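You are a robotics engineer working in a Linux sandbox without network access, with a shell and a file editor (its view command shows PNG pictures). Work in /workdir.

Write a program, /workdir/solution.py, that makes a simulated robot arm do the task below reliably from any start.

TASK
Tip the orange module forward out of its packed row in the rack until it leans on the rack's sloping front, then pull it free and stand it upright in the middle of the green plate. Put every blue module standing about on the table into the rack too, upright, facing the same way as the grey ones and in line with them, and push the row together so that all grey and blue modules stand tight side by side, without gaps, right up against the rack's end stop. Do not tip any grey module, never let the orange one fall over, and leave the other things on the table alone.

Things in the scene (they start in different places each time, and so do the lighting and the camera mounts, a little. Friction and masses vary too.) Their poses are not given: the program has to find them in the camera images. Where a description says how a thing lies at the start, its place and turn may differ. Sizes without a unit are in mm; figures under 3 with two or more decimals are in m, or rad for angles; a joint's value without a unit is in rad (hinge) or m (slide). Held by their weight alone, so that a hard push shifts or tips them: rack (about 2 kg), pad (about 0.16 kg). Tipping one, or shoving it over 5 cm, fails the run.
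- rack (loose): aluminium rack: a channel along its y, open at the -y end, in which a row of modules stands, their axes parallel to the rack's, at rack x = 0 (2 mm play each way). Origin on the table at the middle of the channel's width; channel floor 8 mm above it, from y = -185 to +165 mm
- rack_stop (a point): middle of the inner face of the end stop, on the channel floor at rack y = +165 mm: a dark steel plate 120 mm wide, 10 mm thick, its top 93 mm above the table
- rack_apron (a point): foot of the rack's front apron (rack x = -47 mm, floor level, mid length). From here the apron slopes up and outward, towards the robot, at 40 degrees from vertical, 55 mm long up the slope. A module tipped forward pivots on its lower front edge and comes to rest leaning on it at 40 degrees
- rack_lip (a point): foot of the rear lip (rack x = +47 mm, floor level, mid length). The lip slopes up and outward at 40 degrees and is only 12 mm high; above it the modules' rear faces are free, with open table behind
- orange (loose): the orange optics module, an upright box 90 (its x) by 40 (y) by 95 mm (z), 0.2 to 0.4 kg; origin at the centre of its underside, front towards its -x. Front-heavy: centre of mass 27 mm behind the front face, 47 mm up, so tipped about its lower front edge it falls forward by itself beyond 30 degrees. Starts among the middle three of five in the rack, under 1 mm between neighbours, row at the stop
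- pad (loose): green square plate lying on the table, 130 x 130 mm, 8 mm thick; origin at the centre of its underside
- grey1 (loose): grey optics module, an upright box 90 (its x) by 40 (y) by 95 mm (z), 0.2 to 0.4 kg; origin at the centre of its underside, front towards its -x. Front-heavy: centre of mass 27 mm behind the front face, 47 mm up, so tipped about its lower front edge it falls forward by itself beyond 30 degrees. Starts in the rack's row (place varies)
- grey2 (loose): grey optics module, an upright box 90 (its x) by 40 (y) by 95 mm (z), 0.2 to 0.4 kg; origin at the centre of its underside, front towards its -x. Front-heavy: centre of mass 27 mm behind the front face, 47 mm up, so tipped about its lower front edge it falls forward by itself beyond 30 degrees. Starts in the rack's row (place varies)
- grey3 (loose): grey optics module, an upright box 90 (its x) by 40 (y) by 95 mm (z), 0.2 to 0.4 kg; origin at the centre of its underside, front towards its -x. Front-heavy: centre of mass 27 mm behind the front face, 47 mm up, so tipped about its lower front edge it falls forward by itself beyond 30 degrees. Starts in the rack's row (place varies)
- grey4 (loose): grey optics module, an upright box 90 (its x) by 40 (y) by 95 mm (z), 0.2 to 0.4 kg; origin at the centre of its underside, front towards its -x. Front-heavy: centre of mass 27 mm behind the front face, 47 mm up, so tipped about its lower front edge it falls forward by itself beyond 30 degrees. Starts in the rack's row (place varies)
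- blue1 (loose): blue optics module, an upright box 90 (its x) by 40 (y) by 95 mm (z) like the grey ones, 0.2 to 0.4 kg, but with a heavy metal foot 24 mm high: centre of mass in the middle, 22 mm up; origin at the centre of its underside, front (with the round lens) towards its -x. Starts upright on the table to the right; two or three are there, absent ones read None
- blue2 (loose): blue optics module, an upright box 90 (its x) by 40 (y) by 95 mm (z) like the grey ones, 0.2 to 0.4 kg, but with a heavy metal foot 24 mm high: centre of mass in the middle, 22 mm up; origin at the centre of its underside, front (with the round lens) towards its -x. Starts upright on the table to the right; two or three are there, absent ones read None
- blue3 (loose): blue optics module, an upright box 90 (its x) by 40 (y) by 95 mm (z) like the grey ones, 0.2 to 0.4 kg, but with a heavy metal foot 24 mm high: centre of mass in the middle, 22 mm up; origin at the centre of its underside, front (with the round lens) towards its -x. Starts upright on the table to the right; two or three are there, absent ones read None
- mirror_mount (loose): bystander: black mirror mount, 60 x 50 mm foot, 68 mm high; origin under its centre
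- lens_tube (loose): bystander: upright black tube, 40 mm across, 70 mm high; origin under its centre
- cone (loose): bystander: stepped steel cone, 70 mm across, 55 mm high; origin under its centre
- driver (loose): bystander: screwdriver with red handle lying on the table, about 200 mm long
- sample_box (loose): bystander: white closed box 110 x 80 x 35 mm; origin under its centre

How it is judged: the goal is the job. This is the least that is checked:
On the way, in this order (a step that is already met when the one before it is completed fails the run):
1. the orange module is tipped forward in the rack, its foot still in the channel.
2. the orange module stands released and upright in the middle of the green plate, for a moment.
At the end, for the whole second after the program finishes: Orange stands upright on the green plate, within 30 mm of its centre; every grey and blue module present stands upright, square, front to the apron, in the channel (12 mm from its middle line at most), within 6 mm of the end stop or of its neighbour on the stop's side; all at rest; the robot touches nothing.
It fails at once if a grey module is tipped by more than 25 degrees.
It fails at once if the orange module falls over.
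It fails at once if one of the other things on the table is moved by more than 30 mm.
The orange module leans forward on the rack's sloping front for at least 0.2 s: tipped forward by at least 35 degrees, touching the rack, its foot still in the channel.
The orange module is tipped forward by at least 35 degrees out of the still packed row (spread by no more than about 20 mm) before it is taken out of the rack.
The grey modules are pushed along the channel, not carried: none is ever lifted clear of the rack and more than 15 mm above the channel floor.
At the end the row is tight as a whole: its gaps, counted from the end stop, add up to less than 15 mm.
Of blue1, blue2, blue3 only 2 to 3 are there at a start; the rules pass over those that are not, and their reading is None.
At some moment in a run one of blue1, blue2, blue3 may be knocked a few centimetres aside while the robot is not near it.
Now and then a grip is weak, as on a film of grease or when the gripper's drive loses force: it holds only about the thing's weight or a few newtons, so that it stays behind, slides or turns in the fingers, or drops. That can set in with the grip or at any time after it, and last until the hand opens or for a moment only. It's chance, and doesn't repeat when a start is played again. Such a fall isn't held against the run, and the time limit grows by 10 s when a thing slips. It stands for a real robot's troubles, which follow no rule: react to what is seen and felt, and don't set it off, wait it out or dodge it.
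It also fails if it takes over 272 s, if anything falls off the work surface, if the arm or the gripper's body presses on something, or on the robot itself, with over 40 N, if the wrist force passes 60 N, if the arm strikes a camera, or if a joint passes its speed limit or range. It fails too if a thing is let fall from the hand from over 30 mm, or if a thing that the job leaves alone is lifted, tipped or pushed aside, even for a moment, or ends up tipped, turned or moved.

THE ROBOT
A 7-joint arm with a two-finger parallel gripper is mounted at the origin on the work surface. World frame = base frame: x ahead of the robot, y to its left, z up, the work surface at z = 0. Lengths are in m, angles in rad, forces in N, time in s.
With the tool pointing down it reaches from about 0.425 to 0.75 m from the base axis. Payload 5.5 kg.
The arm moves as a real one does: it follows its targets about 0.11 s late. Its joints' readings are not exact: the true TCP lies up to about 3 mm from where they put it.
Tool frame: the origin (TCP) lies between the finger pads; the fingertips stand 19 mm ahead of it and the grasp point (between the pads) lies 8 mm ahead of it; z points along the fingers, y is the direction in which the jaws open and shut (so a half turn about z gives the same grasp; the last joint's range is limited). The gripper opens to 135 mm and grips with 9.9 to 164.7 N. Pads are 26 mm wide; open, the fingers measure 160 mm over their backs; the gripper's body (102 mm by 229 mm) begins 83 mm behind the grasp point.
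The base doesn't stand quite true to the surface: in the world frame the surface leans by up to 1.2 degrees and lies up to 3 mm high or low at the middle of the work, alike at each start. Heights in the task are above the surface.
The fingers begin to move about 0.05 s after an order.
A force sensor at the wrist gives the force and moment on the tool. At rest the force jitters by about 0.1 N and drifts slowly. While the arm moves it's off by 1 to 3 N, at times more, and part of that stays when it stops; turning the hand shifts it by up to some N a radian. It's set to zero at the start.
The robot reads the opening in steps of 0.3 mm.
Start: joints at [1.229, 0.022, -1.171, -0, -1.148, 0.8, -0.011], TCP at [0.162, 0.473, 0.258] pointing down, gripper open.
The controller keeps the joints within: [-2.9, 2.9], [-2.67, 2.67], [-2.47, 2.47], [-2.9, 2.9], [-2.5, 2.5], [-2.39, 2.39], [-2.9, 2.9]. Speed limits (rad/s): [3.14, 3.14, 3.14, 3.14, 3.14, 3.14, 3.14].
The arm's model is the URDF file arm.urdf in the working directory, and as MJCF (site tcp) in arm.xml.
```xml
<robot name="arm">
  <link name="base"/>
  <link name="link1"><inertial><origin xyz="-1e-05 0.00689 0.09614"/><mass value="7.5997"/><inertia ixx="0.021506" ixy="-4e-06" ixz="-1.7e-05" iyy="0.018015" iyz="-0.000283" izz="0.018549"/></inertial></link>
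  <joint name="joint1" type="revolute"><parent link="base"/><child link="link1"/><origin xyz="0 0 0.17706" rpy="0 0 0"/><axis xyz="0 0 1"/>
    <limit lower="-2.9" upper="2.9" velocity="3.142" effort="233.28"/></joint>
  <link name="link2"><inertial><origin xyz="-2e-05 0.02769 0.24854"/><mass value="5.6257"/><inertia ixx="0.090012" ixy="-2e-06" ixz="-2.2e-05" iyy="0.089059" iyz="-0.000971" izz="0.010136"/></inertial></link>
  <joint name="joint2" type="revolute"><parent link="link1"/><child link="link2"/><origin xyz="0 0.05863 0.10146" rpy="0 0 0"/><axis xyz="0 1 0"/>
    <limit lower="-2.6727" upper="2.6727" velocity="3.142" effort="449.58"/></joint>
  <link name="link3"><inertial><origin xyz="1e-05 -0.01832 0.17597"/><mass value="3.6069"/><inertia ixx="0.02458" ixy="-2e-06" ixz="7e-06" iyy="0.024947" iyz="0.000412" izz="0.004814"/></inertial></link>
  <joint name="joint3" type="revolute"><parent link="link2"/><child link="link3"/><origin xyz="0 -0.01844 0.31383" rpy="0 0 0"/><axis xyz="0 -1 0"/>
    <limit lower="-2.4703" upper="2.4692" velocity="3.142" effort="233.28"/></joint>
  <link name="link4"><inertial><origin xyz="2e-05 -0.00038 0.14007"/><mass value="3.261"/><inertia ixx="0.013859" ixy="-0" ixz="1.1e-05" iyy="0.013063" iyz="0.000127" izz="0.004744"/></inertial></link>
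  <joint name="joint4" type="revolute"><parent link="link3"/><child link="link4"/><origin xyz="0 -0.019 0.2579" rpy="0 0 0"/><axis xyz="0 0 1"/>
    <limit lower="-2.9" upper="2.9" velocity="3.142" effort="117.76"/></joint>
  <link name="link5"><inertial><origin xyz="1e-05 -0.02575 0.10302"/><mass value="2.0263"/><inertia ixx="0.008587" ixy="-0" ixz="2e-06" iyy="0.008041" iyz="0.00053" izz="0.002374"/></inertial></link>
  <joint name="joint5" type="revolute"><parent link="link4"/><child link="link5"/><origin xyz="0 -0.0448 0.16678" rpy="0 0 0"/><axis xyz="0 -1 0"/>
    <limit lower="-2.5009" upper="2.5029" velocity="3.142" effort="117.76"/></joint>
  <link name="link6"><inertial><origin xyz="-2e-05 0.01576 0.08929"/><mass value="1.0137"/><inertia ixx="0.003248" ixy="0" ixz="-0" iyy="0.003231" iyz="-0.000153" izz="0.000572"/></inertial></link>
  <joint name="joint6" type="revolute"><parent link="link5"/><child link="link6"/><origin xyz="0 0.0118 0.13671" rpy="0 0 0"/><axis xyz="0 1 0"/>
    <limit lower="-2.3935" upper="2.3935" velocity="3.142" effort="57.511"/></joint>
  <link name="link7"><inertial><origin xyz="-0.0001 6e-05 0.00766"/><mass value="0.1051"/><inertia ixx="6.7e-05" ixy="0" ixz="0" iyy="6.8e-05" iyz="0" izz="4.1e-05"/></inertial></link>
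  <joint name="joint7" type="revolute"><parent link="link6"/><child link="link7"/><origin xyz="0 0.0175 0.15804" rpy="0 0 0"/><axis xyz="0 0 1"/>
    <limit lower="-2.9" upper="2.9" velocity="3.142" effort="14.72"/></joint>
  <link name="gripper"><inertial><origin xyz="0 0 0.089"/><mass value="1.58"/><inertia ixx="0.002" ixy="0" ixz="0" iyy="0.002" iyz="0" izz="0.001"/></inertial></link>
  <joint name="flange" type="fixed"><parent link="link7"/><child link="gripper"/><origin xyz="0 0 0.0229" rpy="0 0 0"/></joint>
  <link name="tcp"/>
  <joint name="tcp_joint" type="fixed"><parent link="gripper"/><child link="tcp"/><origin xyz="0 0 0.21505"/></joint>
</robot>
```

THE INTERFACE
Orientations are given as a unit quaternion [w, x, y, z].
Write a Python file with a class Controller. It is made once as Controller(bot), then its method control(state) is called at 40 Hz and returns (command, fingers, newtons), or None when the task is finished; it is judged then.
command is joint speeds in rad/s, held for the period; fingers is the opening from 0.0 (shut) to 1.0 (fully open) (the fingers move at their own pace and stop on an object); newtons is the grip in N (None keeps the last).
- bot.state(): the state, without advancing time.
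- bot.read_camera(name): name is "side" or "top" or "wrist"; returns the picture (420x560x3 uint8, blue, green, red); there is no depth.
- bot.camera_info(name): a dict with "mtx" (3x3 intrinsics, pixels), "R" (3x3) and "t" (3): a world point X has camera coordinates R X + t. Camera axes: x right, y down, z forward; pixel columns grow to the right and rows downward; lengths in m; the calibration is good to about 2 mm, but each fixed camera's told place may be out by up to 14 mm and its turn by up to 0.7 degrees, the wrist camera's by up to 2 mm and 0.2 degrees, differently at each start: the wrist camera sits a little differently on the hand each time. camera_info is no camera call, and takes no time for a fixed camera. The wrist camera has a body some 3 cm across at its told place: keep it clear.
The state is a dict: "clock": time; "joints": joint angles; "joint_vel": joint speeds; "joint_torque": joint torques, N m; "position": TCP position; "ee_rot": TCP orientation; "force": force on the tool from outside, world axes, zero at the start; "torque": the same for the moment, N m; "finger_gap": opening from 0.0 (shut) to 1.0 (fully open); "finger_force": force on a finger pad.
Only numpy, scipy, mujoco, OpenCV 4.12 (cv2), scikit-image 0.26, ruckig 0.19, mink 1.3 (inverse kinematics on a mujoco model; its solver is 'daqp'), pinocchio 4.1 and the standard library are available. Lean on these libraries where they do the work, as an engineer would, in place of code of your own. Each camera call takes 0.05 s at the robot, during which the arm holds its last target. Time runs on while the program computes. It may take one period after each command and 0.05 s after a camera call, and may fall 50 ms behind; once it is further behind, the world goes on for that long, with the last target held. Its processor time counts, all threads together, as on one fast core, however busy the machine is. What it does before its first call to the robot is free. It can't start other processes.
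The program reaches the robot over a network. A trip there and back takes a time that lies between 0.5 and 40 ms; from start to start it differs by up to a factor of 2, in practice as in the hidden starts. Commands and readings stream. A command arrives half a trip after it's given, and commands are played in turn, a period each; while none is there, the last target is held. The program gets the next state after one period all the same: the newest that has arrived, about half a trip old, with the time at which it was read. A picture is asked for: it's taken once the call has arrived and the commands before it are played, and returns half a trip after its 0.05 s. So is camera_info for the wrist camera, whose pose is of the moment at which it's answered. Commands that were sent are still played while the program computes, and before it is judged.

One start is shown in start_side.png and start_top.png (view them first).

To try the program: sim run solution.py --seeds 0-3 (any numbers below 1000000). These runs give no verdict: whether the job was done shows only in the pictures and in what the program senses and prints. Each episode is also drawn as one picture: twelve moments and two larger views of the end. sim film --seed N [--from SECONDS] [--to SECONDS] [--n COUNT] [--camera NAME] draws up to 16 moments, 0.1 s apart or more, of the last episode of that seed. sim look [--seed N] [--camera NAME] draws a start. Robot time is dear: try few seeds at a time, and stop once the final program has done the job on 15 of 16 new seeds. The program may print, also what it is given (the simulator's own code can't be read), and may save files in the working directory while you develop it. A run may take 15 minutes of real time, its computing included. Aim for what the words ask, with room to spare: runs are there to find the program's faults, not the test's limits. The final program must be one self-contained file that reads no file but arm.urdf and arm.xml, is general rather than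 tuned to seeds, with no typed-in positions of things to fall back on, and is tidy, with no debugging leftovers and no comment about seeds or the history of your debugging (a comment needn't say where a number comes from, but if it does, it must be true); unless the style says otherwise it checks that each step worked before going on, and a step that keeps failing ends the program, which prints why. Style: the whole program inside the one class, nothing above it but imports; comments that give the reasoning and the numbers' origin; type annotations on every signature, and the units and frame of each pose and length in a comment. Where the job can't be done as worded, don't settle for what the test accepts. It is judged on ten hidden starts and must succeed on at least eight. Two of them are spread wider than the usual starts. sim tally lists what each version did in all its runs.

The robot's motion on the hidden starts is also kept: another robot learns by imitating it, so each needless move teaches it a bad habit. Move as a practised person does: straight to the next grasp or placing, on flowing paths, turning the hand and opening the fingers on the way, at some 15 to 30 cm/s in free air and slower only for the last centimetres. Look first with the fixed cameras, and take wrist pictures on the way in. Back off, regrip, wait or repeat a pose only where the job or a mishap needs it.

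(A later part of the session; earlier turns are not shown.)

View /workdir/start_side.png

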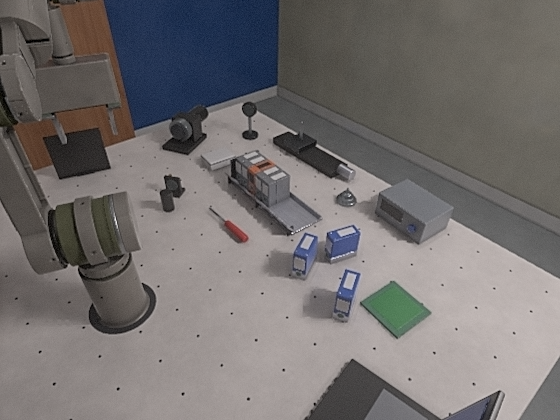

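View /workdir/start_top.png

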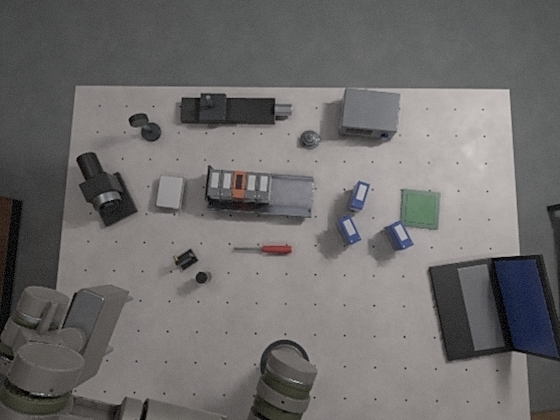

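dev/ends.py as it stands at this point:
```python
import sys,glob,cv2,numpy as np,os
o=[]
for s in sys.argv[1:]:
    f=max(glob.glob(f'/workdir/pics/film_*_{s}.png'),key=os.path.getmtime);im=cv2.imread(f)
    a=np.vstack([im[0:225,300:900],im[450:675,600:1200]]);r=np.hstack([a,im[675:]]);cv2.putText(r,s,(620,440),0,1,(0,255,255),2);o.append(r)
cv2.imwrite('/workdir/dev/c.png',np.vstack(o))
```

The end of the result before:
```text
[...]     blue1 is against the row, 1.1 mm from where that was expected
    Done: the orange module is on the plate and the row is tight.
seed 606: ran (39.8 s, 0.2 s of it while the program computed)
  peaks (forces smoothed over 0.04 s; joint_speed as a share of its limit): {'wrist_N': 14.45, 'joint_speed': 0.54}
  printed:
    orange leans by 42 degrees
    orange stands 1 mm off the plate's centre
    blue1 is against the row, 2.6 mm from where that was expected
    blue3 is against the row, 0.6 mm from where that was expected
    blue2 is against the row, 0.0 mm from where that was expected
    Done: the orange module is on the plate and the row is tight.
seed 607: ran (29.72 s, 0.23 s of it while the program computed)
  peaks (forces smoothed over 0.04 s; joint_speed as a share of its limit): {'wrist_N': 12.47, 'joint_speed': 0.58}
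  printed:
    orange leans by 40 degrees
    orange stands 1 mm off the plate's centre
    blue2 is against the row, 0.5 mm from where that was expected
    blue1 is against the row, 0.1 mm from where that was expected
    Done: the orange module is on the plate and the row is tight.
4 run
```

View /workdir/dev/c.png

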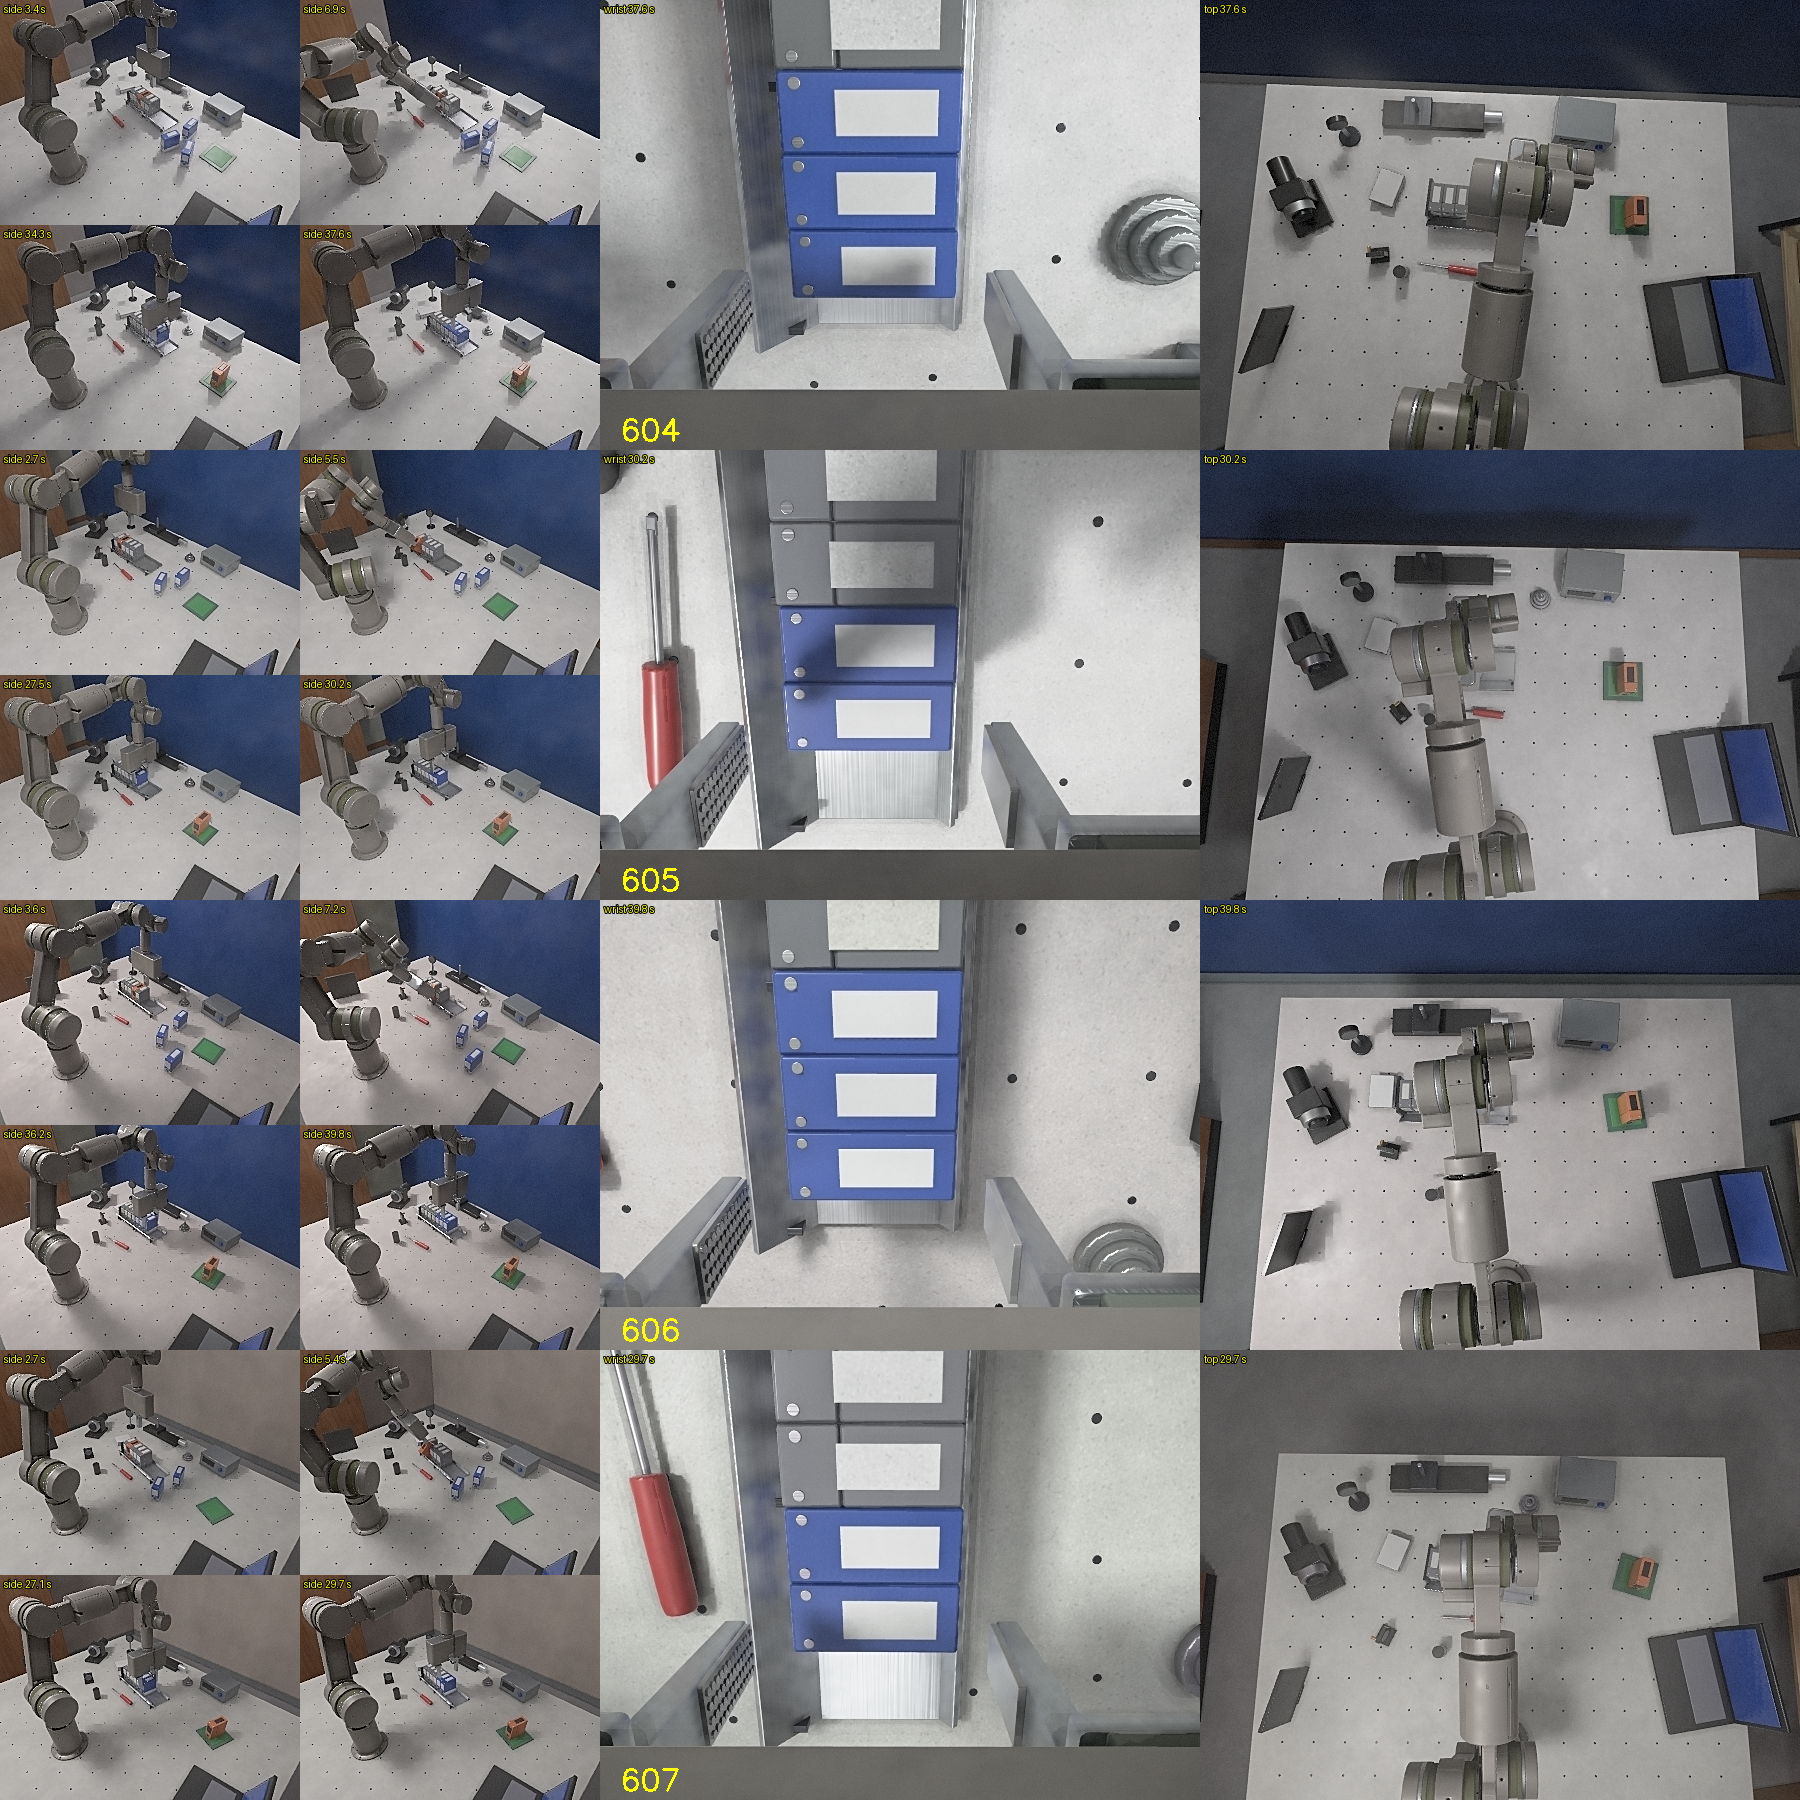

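```bash
cd /workdir && sim run solution.py --seeds 608-611 | grep -v drawn; python dev/ends.py 608 609 610 611
```

View /workdir/dev/c.png

```text
seed 608: ran (38.34 s, 0.21 s of it while the program computed)
  peaks (forces smoothed over 0.04 s; joint_speed as a share of its limit): {'wrist_N': 14.44, 'joint_speed': 0.6}
  printed:
    orange leans by 44 degrees
    orange stands 0 mm off the plate's centre
    blue3 is against the row, 3.6 mm from where that was expected
    blue2 is against the row, 1.0 mm from where that was expected
    blue1 is against the row, 0.7 mm from where that was expected
    Done: the orange module is on the plate and the row is tight.
seed 609: ran (30.6 s, 0.17 s of it while the program computed)
  peaks (forces smoothed over 0.04 s; joint_speed as a share of its limit): {'wrist_N': 9.72, 'joint_speed': 0.61}
  printed:
    orange leans by 42 degrees
    orange stands 1 mm off the plate's centre
    blue1 is against the row, 4.3 mm from where that was expected
    blue2 is against the row, 0.3 mm from where that was expected
    Done: the orange module is on the plate and the row is tight.
seed 610: ran (38.5 s, 0.19 s of it while the program computed)
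  peaks (forces smoothed over 0.04 s; joint_speed as a share of its limit): {'wrist_N': 14.18, 'joint_speed': 0.56}
  printed:
    orange leans by 40 degrees
    orange stands 1 mm off the plate's centre
    blue1 is against the row, 0.5 mm from where that was expected
    blue2 is against the row, 0.9 mm from where that was expected
    blue3 is against the row, 0.5 mm from where that was expected
    Done: the orange module is on the plate and the row is tight.
seed 611: ran (47.26 s, 0.55 s of it while the program computed)
  peaks (forces smoothed over 0.04 s; joint_speed as a share of its limit): {'wrist_N': 11.7, 'joint_speed': 0.63}
  printed:
    orange leans by 42 degrees
    orange stands 1 mm off the plate's centre
    blue3 is against the row, 1.4 mm from where that was expected
    24.2 s, blue2: it slipped out of the fingers
    blue2 is against the row, 0.2 mm from where that was expected
    36.2 s, blue1: it slipped out of the fingers
    blue1 is against the row, 0.1 mm from where that was expected
    Done: the orange module is on the plate and the row is tight.
4 run
```

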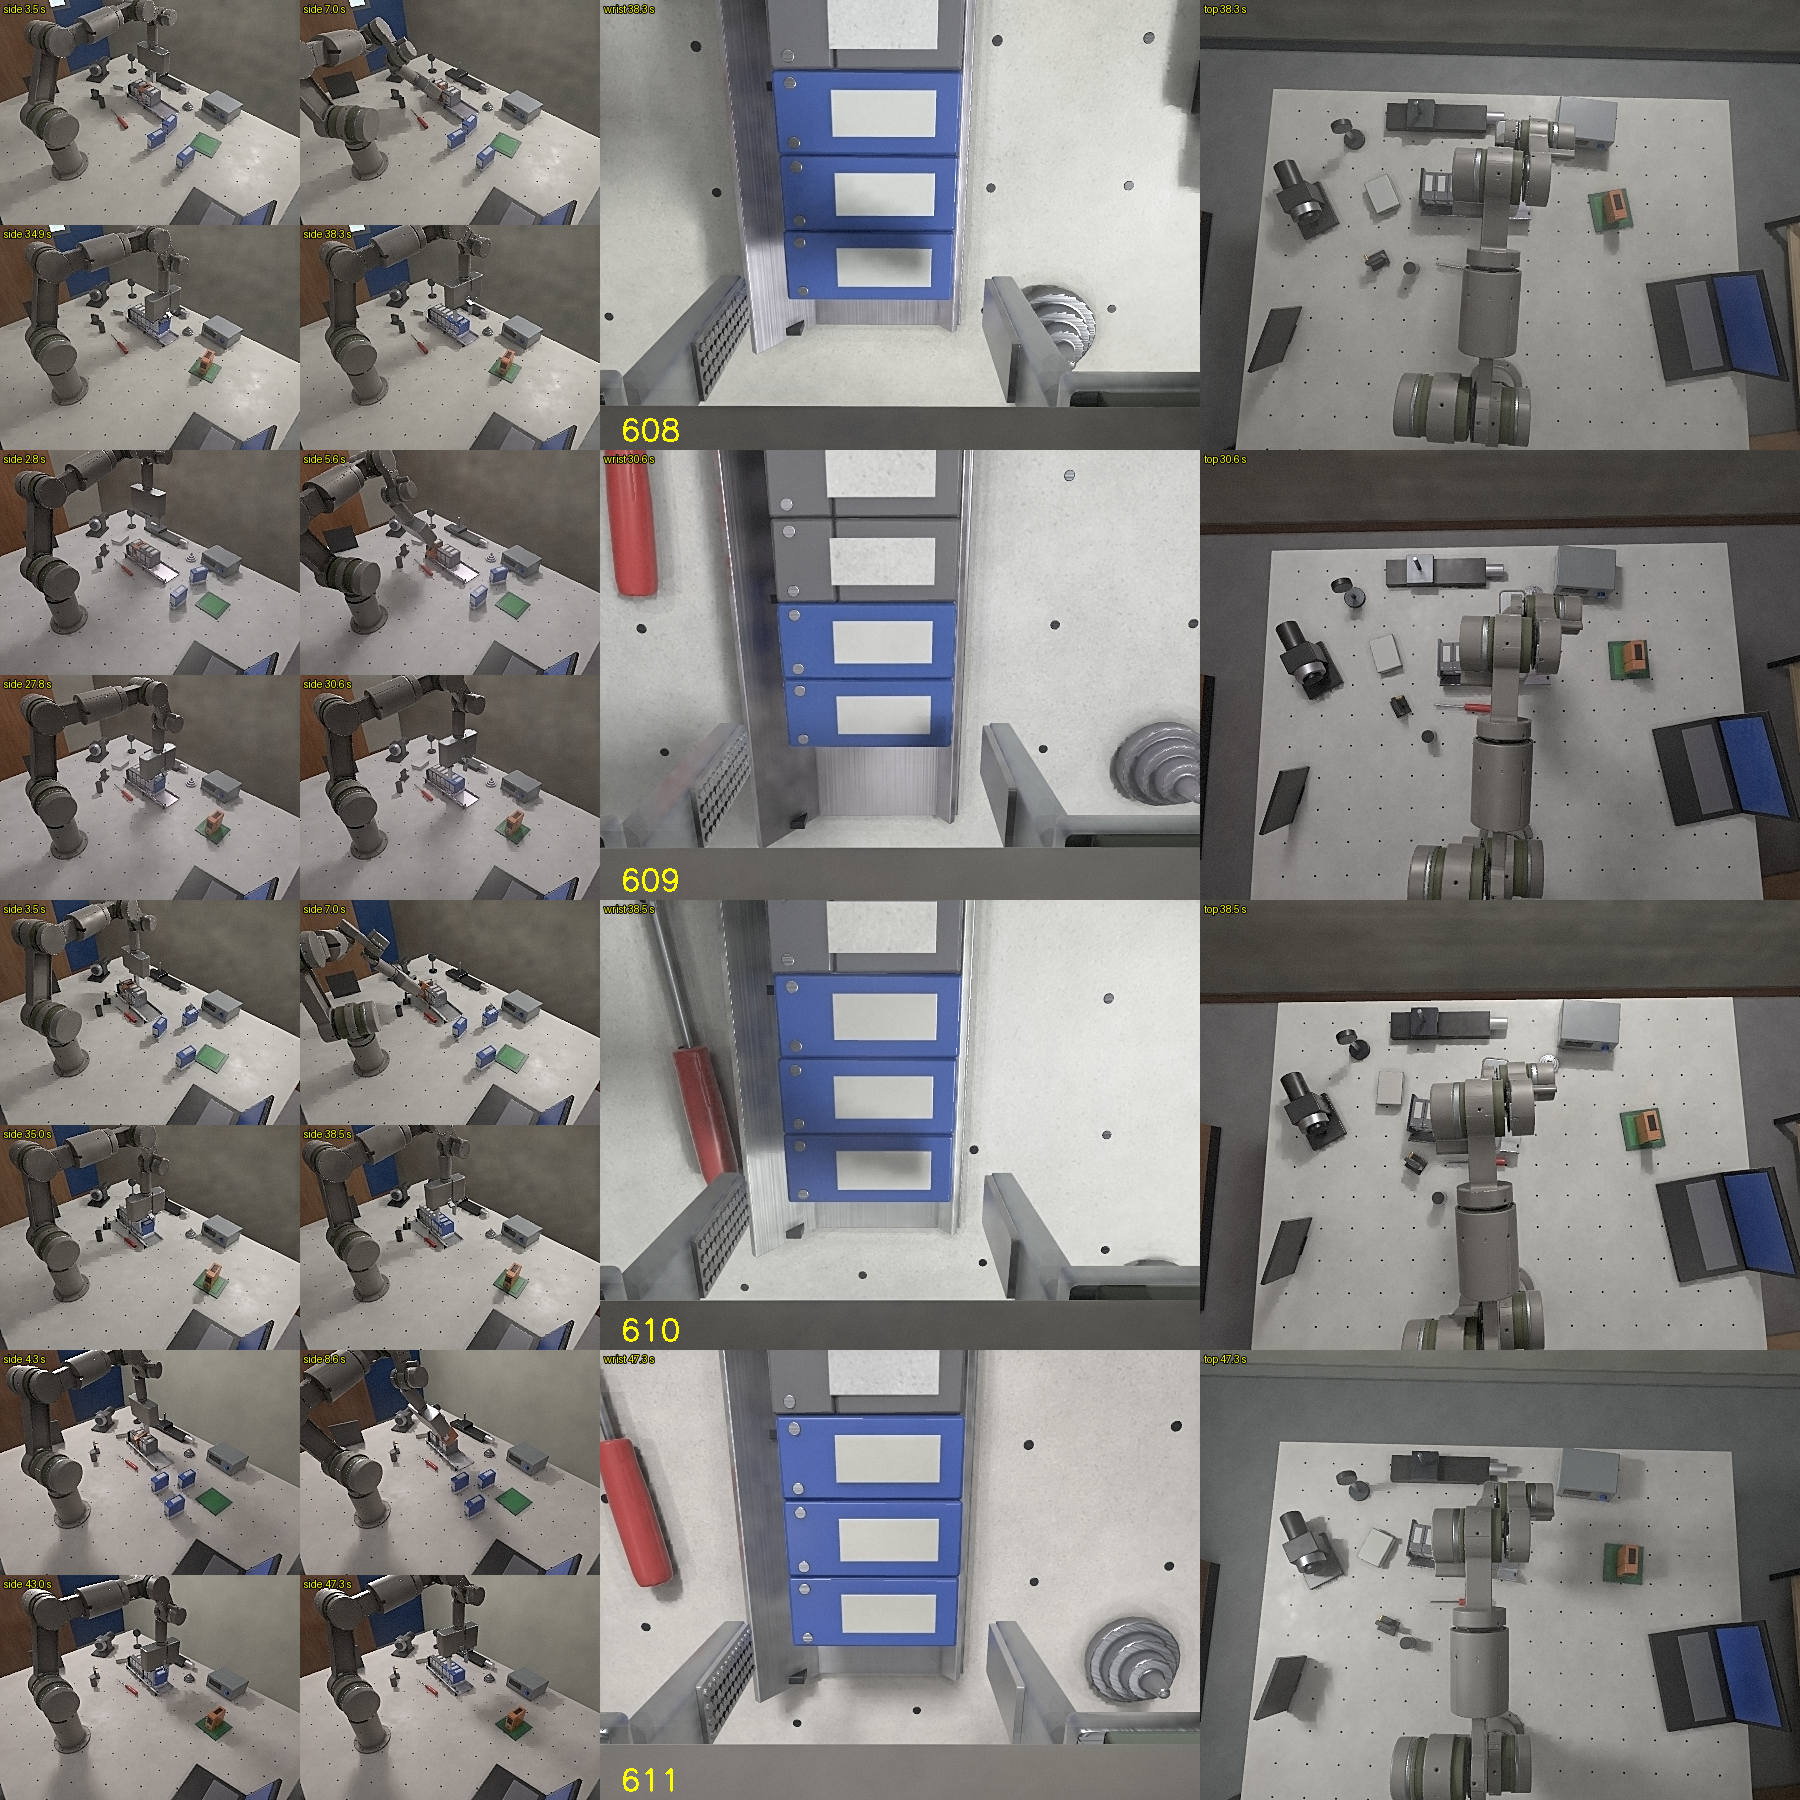

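```bash
cd /workdir && sim run solution.py --seeds 612-615 | grep -v drawn; python dev/ends.py 612 613 614 615; sim tally | tail -9; md5sum solution.py; awk 'length>110' solution.py; grep -n -i -E 'seed|debug|todo|open\(|pickle' solution.py
```

View /workdir/dev/c.png

```text
seed 612: ran (37.68 s, 0.23 s of it while the program computed)
  peaks (forces smoothed over 0.04 s; joint_speed as a share of its limit): {'wrist_N': 9.67, 'joint_speed': 0.53}
  printed:
    orange leans by 41 degrees
    orange stands 1 mm off the plate's centre
    blue1 is against the row, 0.6 mm from where that was expected
    blue3 is against the row, 0.9 mm from where that was expected
    blue2 is against the row, 0.6 mm from where that was expected
    Done: the orange module is on the plate and the row is tight.
seed 613: ran (38.78 s, 0.23 s of it while the program computed)
  peaks (forces smoothed over 0.04 s; joint_speed as a share of its limit): {'wrist_N': 10.3, 'joint_speed': 0.54}
  printed:
    orange leans by 43 degrees
    orange stands 2 mm off the plate's centre
    blue1 is against the row, 1.4 mm from where that was expected
    blue3 is against the row, 0.5 mm from where that was expected
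    blue2 is against the row, 0.4 mm from where that was expected
    Done: the orange module is on the plate and the row is tight.
seed 614: ran (42.54 s, 0.19 s of it while the program computed)
  peaks (forces smoothed over 0.04 s; joint_speed as a share of its limit): {'wrist_N': 34.43, 'joint_speed': 0.65}
  printed:
    orange leans by 42 degrees
    orange stands 0 mm off the plate's centre
    19.4 s, blue2: the hand ran into something
    blue2 is against the row, 4.3 mm from where that was expected
    blue3 is against the row, 0.9 mm from where that was expected
    blue1 is against the row, 0.4 mm from where that was expected
    Done: the orange module is on the plate and the row is tight.
seed 615: ran (39.14 s, 0.19 s of it while the program computed)
  peaks (forces smoothed over 0.04 s; joint_speed as a share of its limit): {'wrist_N': 12.36, 'joint_speed': 0.62}
  printed:
    orange leans by 45 degrees
    orange stands 1 mm off the plate's centre
    blue3 is against the row, 2.0 mm from where that was expected
    blue2 is against the row, 0.8 mm from where that was expected
    blue1 is against the row, 0.0 mm from where that was expected
    Done: the orange module is on the plate and the row is tight.
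4 run
version 10, dev/logged.py: 1 runs, on seeds 6; peak wrist force 16 N, highest fall 72 mm, largest shift of a thing to be left alone 17 mm
version 11, dev/logged.py: 4 runs, on seeds 200-203; peak wrist force 12 N, highest fall 0 mm, largest shift of a thing to be left alone 0 mm
version 12, solution.py: 4 runs, on seeds 300-303; peak wrist force 15 N, highest fall 0 mm, largest shift of a thing to be left alone 0 mm
version 13, dev/logged.py: 1 runs, on seeds 301; peak wrist force 46 N, highest fall 0 mm, largest shift of a thing to be left alone 0 mm
version 14, solution.py: 4 runs, on seeds 301,400-402; peak wrist force 15 N, highest fall 0 mm, largest shift of a thing to be left alone 0 mm
version 15, solution.py: 4 runs, on seeds 500-503; peak wrist force 18 N, highest fall 0 mm, largest shift of a thing to be left alone 0 mm
version 16, dev/logged.py: 1 runs, on seeds 503; peak wrist force 3 N, highest fall 0 mm, largest shift of a thing to be left alone 0 mm
version 17, dev/logged.py: 2 runs, on seeds 400,503; peak wrist force 14 N, highest fall 0 mm, largest shift of a thing to be left alone 0 mm
version 18, solution.py as it stands: 16 runs, on seeds 600-615; peak wrist force 34 N, highest fall 0 mm, largest shift of a thing to be left alone 0 mm
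1167b5fcf907692f8033e449fc3df78a  solution.py
```

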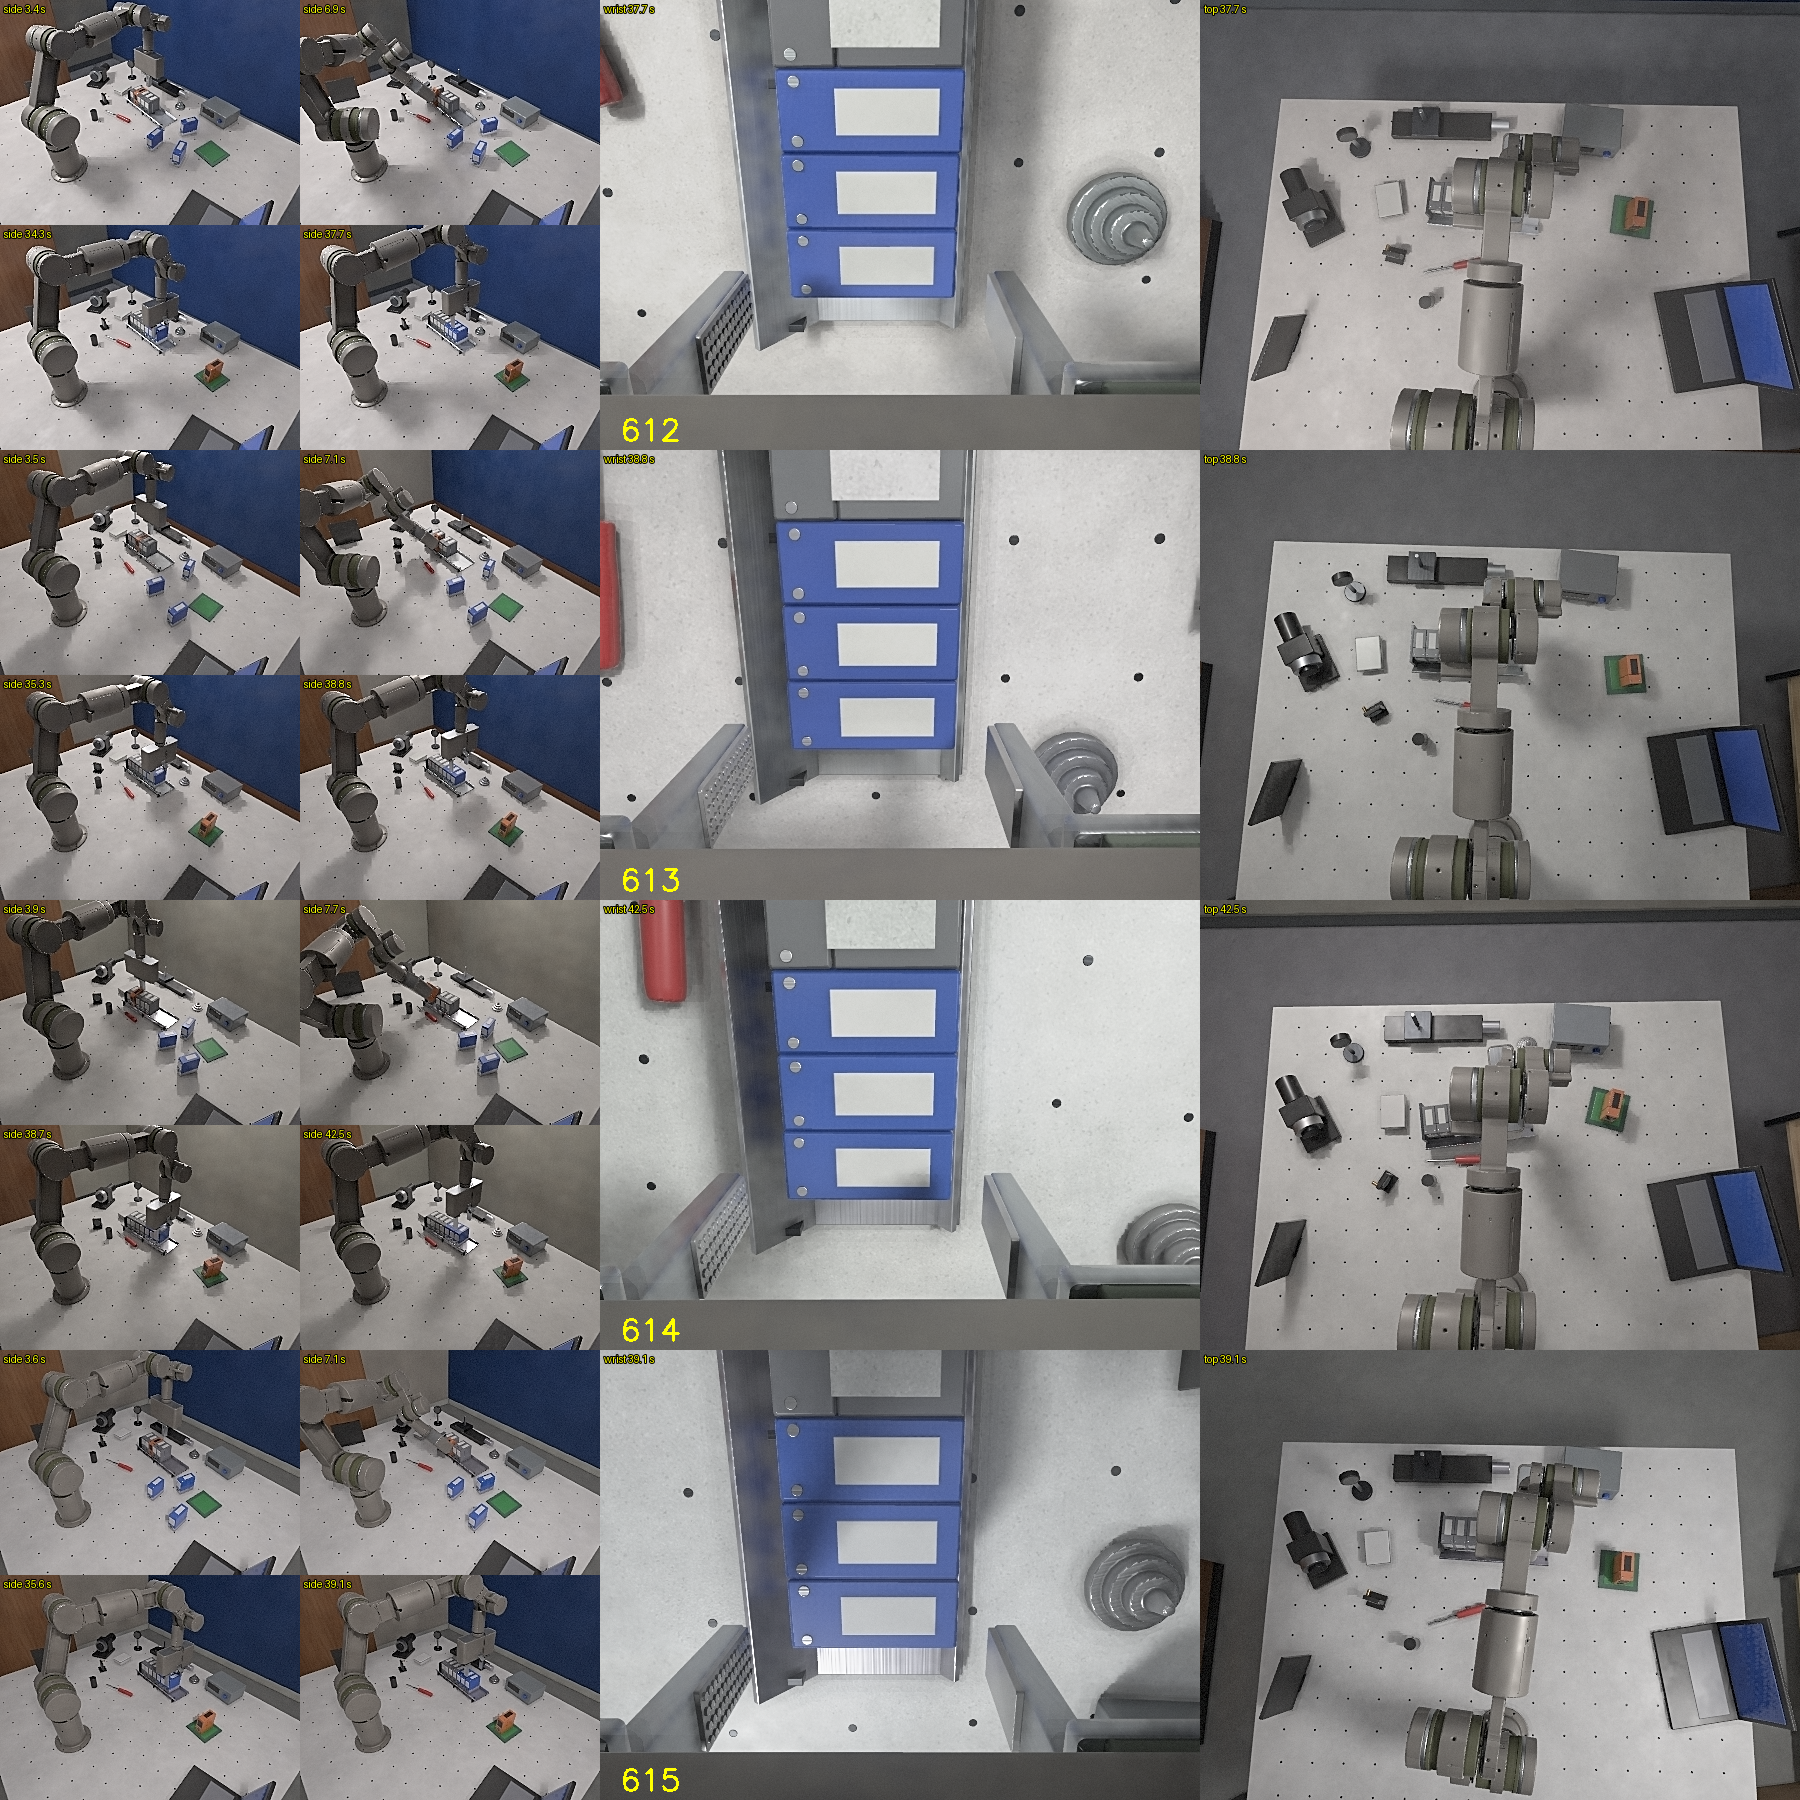

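```bash
cd /workdir && sim film --seed 614 --from 17 --to 22.5 --n 16 --camera wrist; sim film --seed 614 --from 18.5 --to 21 --n 12 --camera side
```

View /workdir/pics/part_4_614.png

View /workdir/pics/part_5_614.png

```text
picture: /workdir/pics/part_4_614.png
picture: /workdir/pics/part_5_614.png
```

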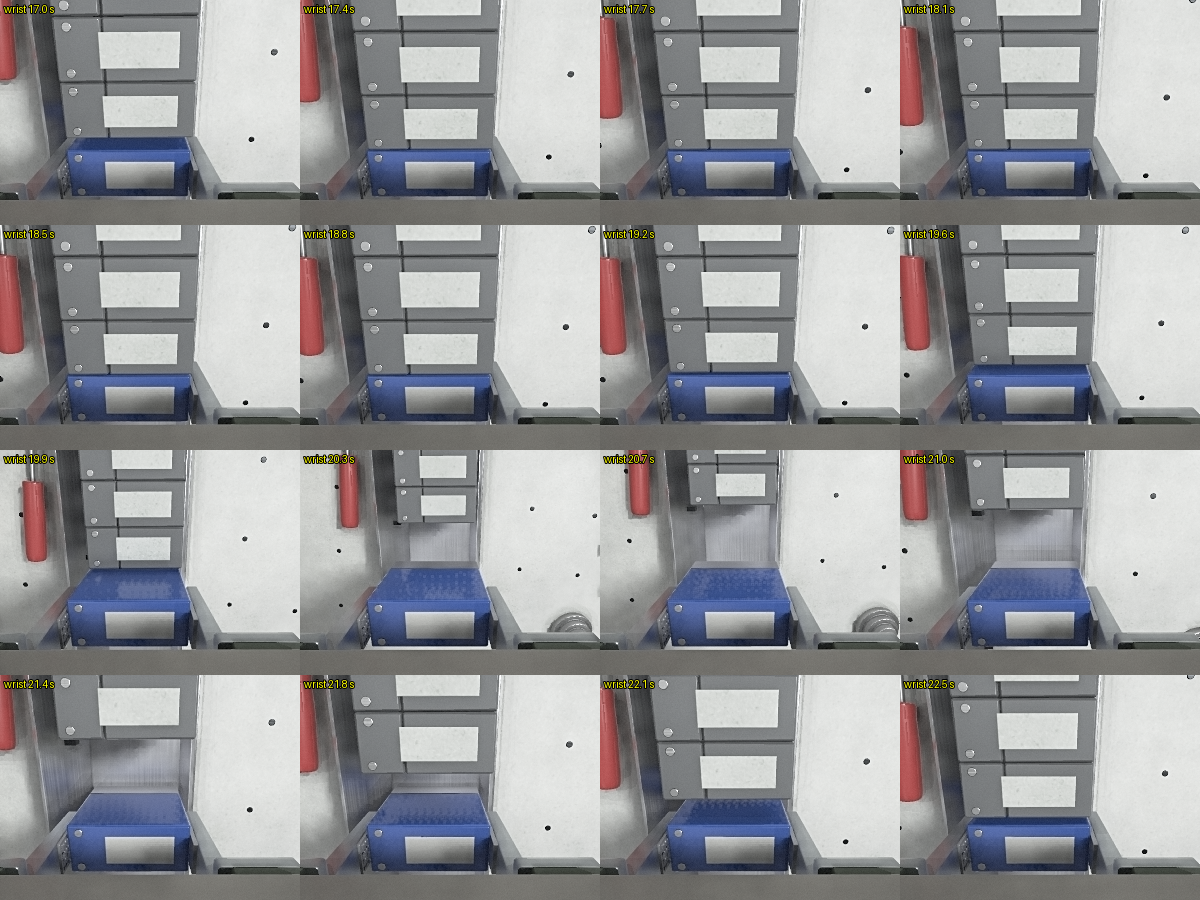

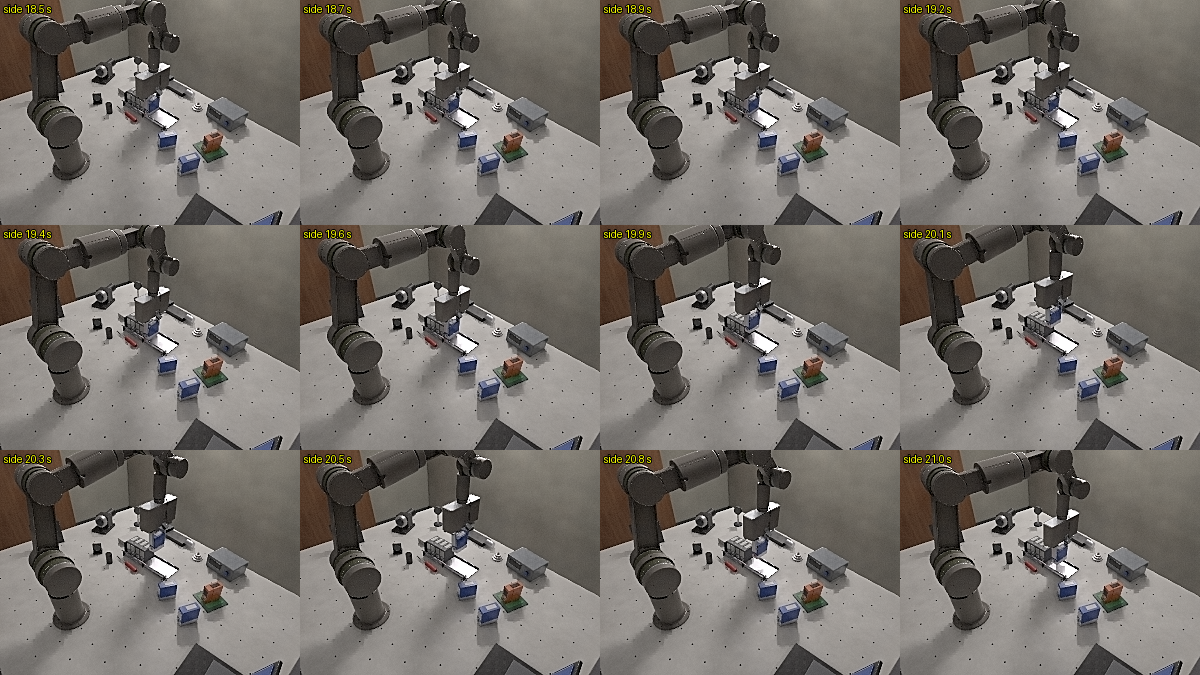

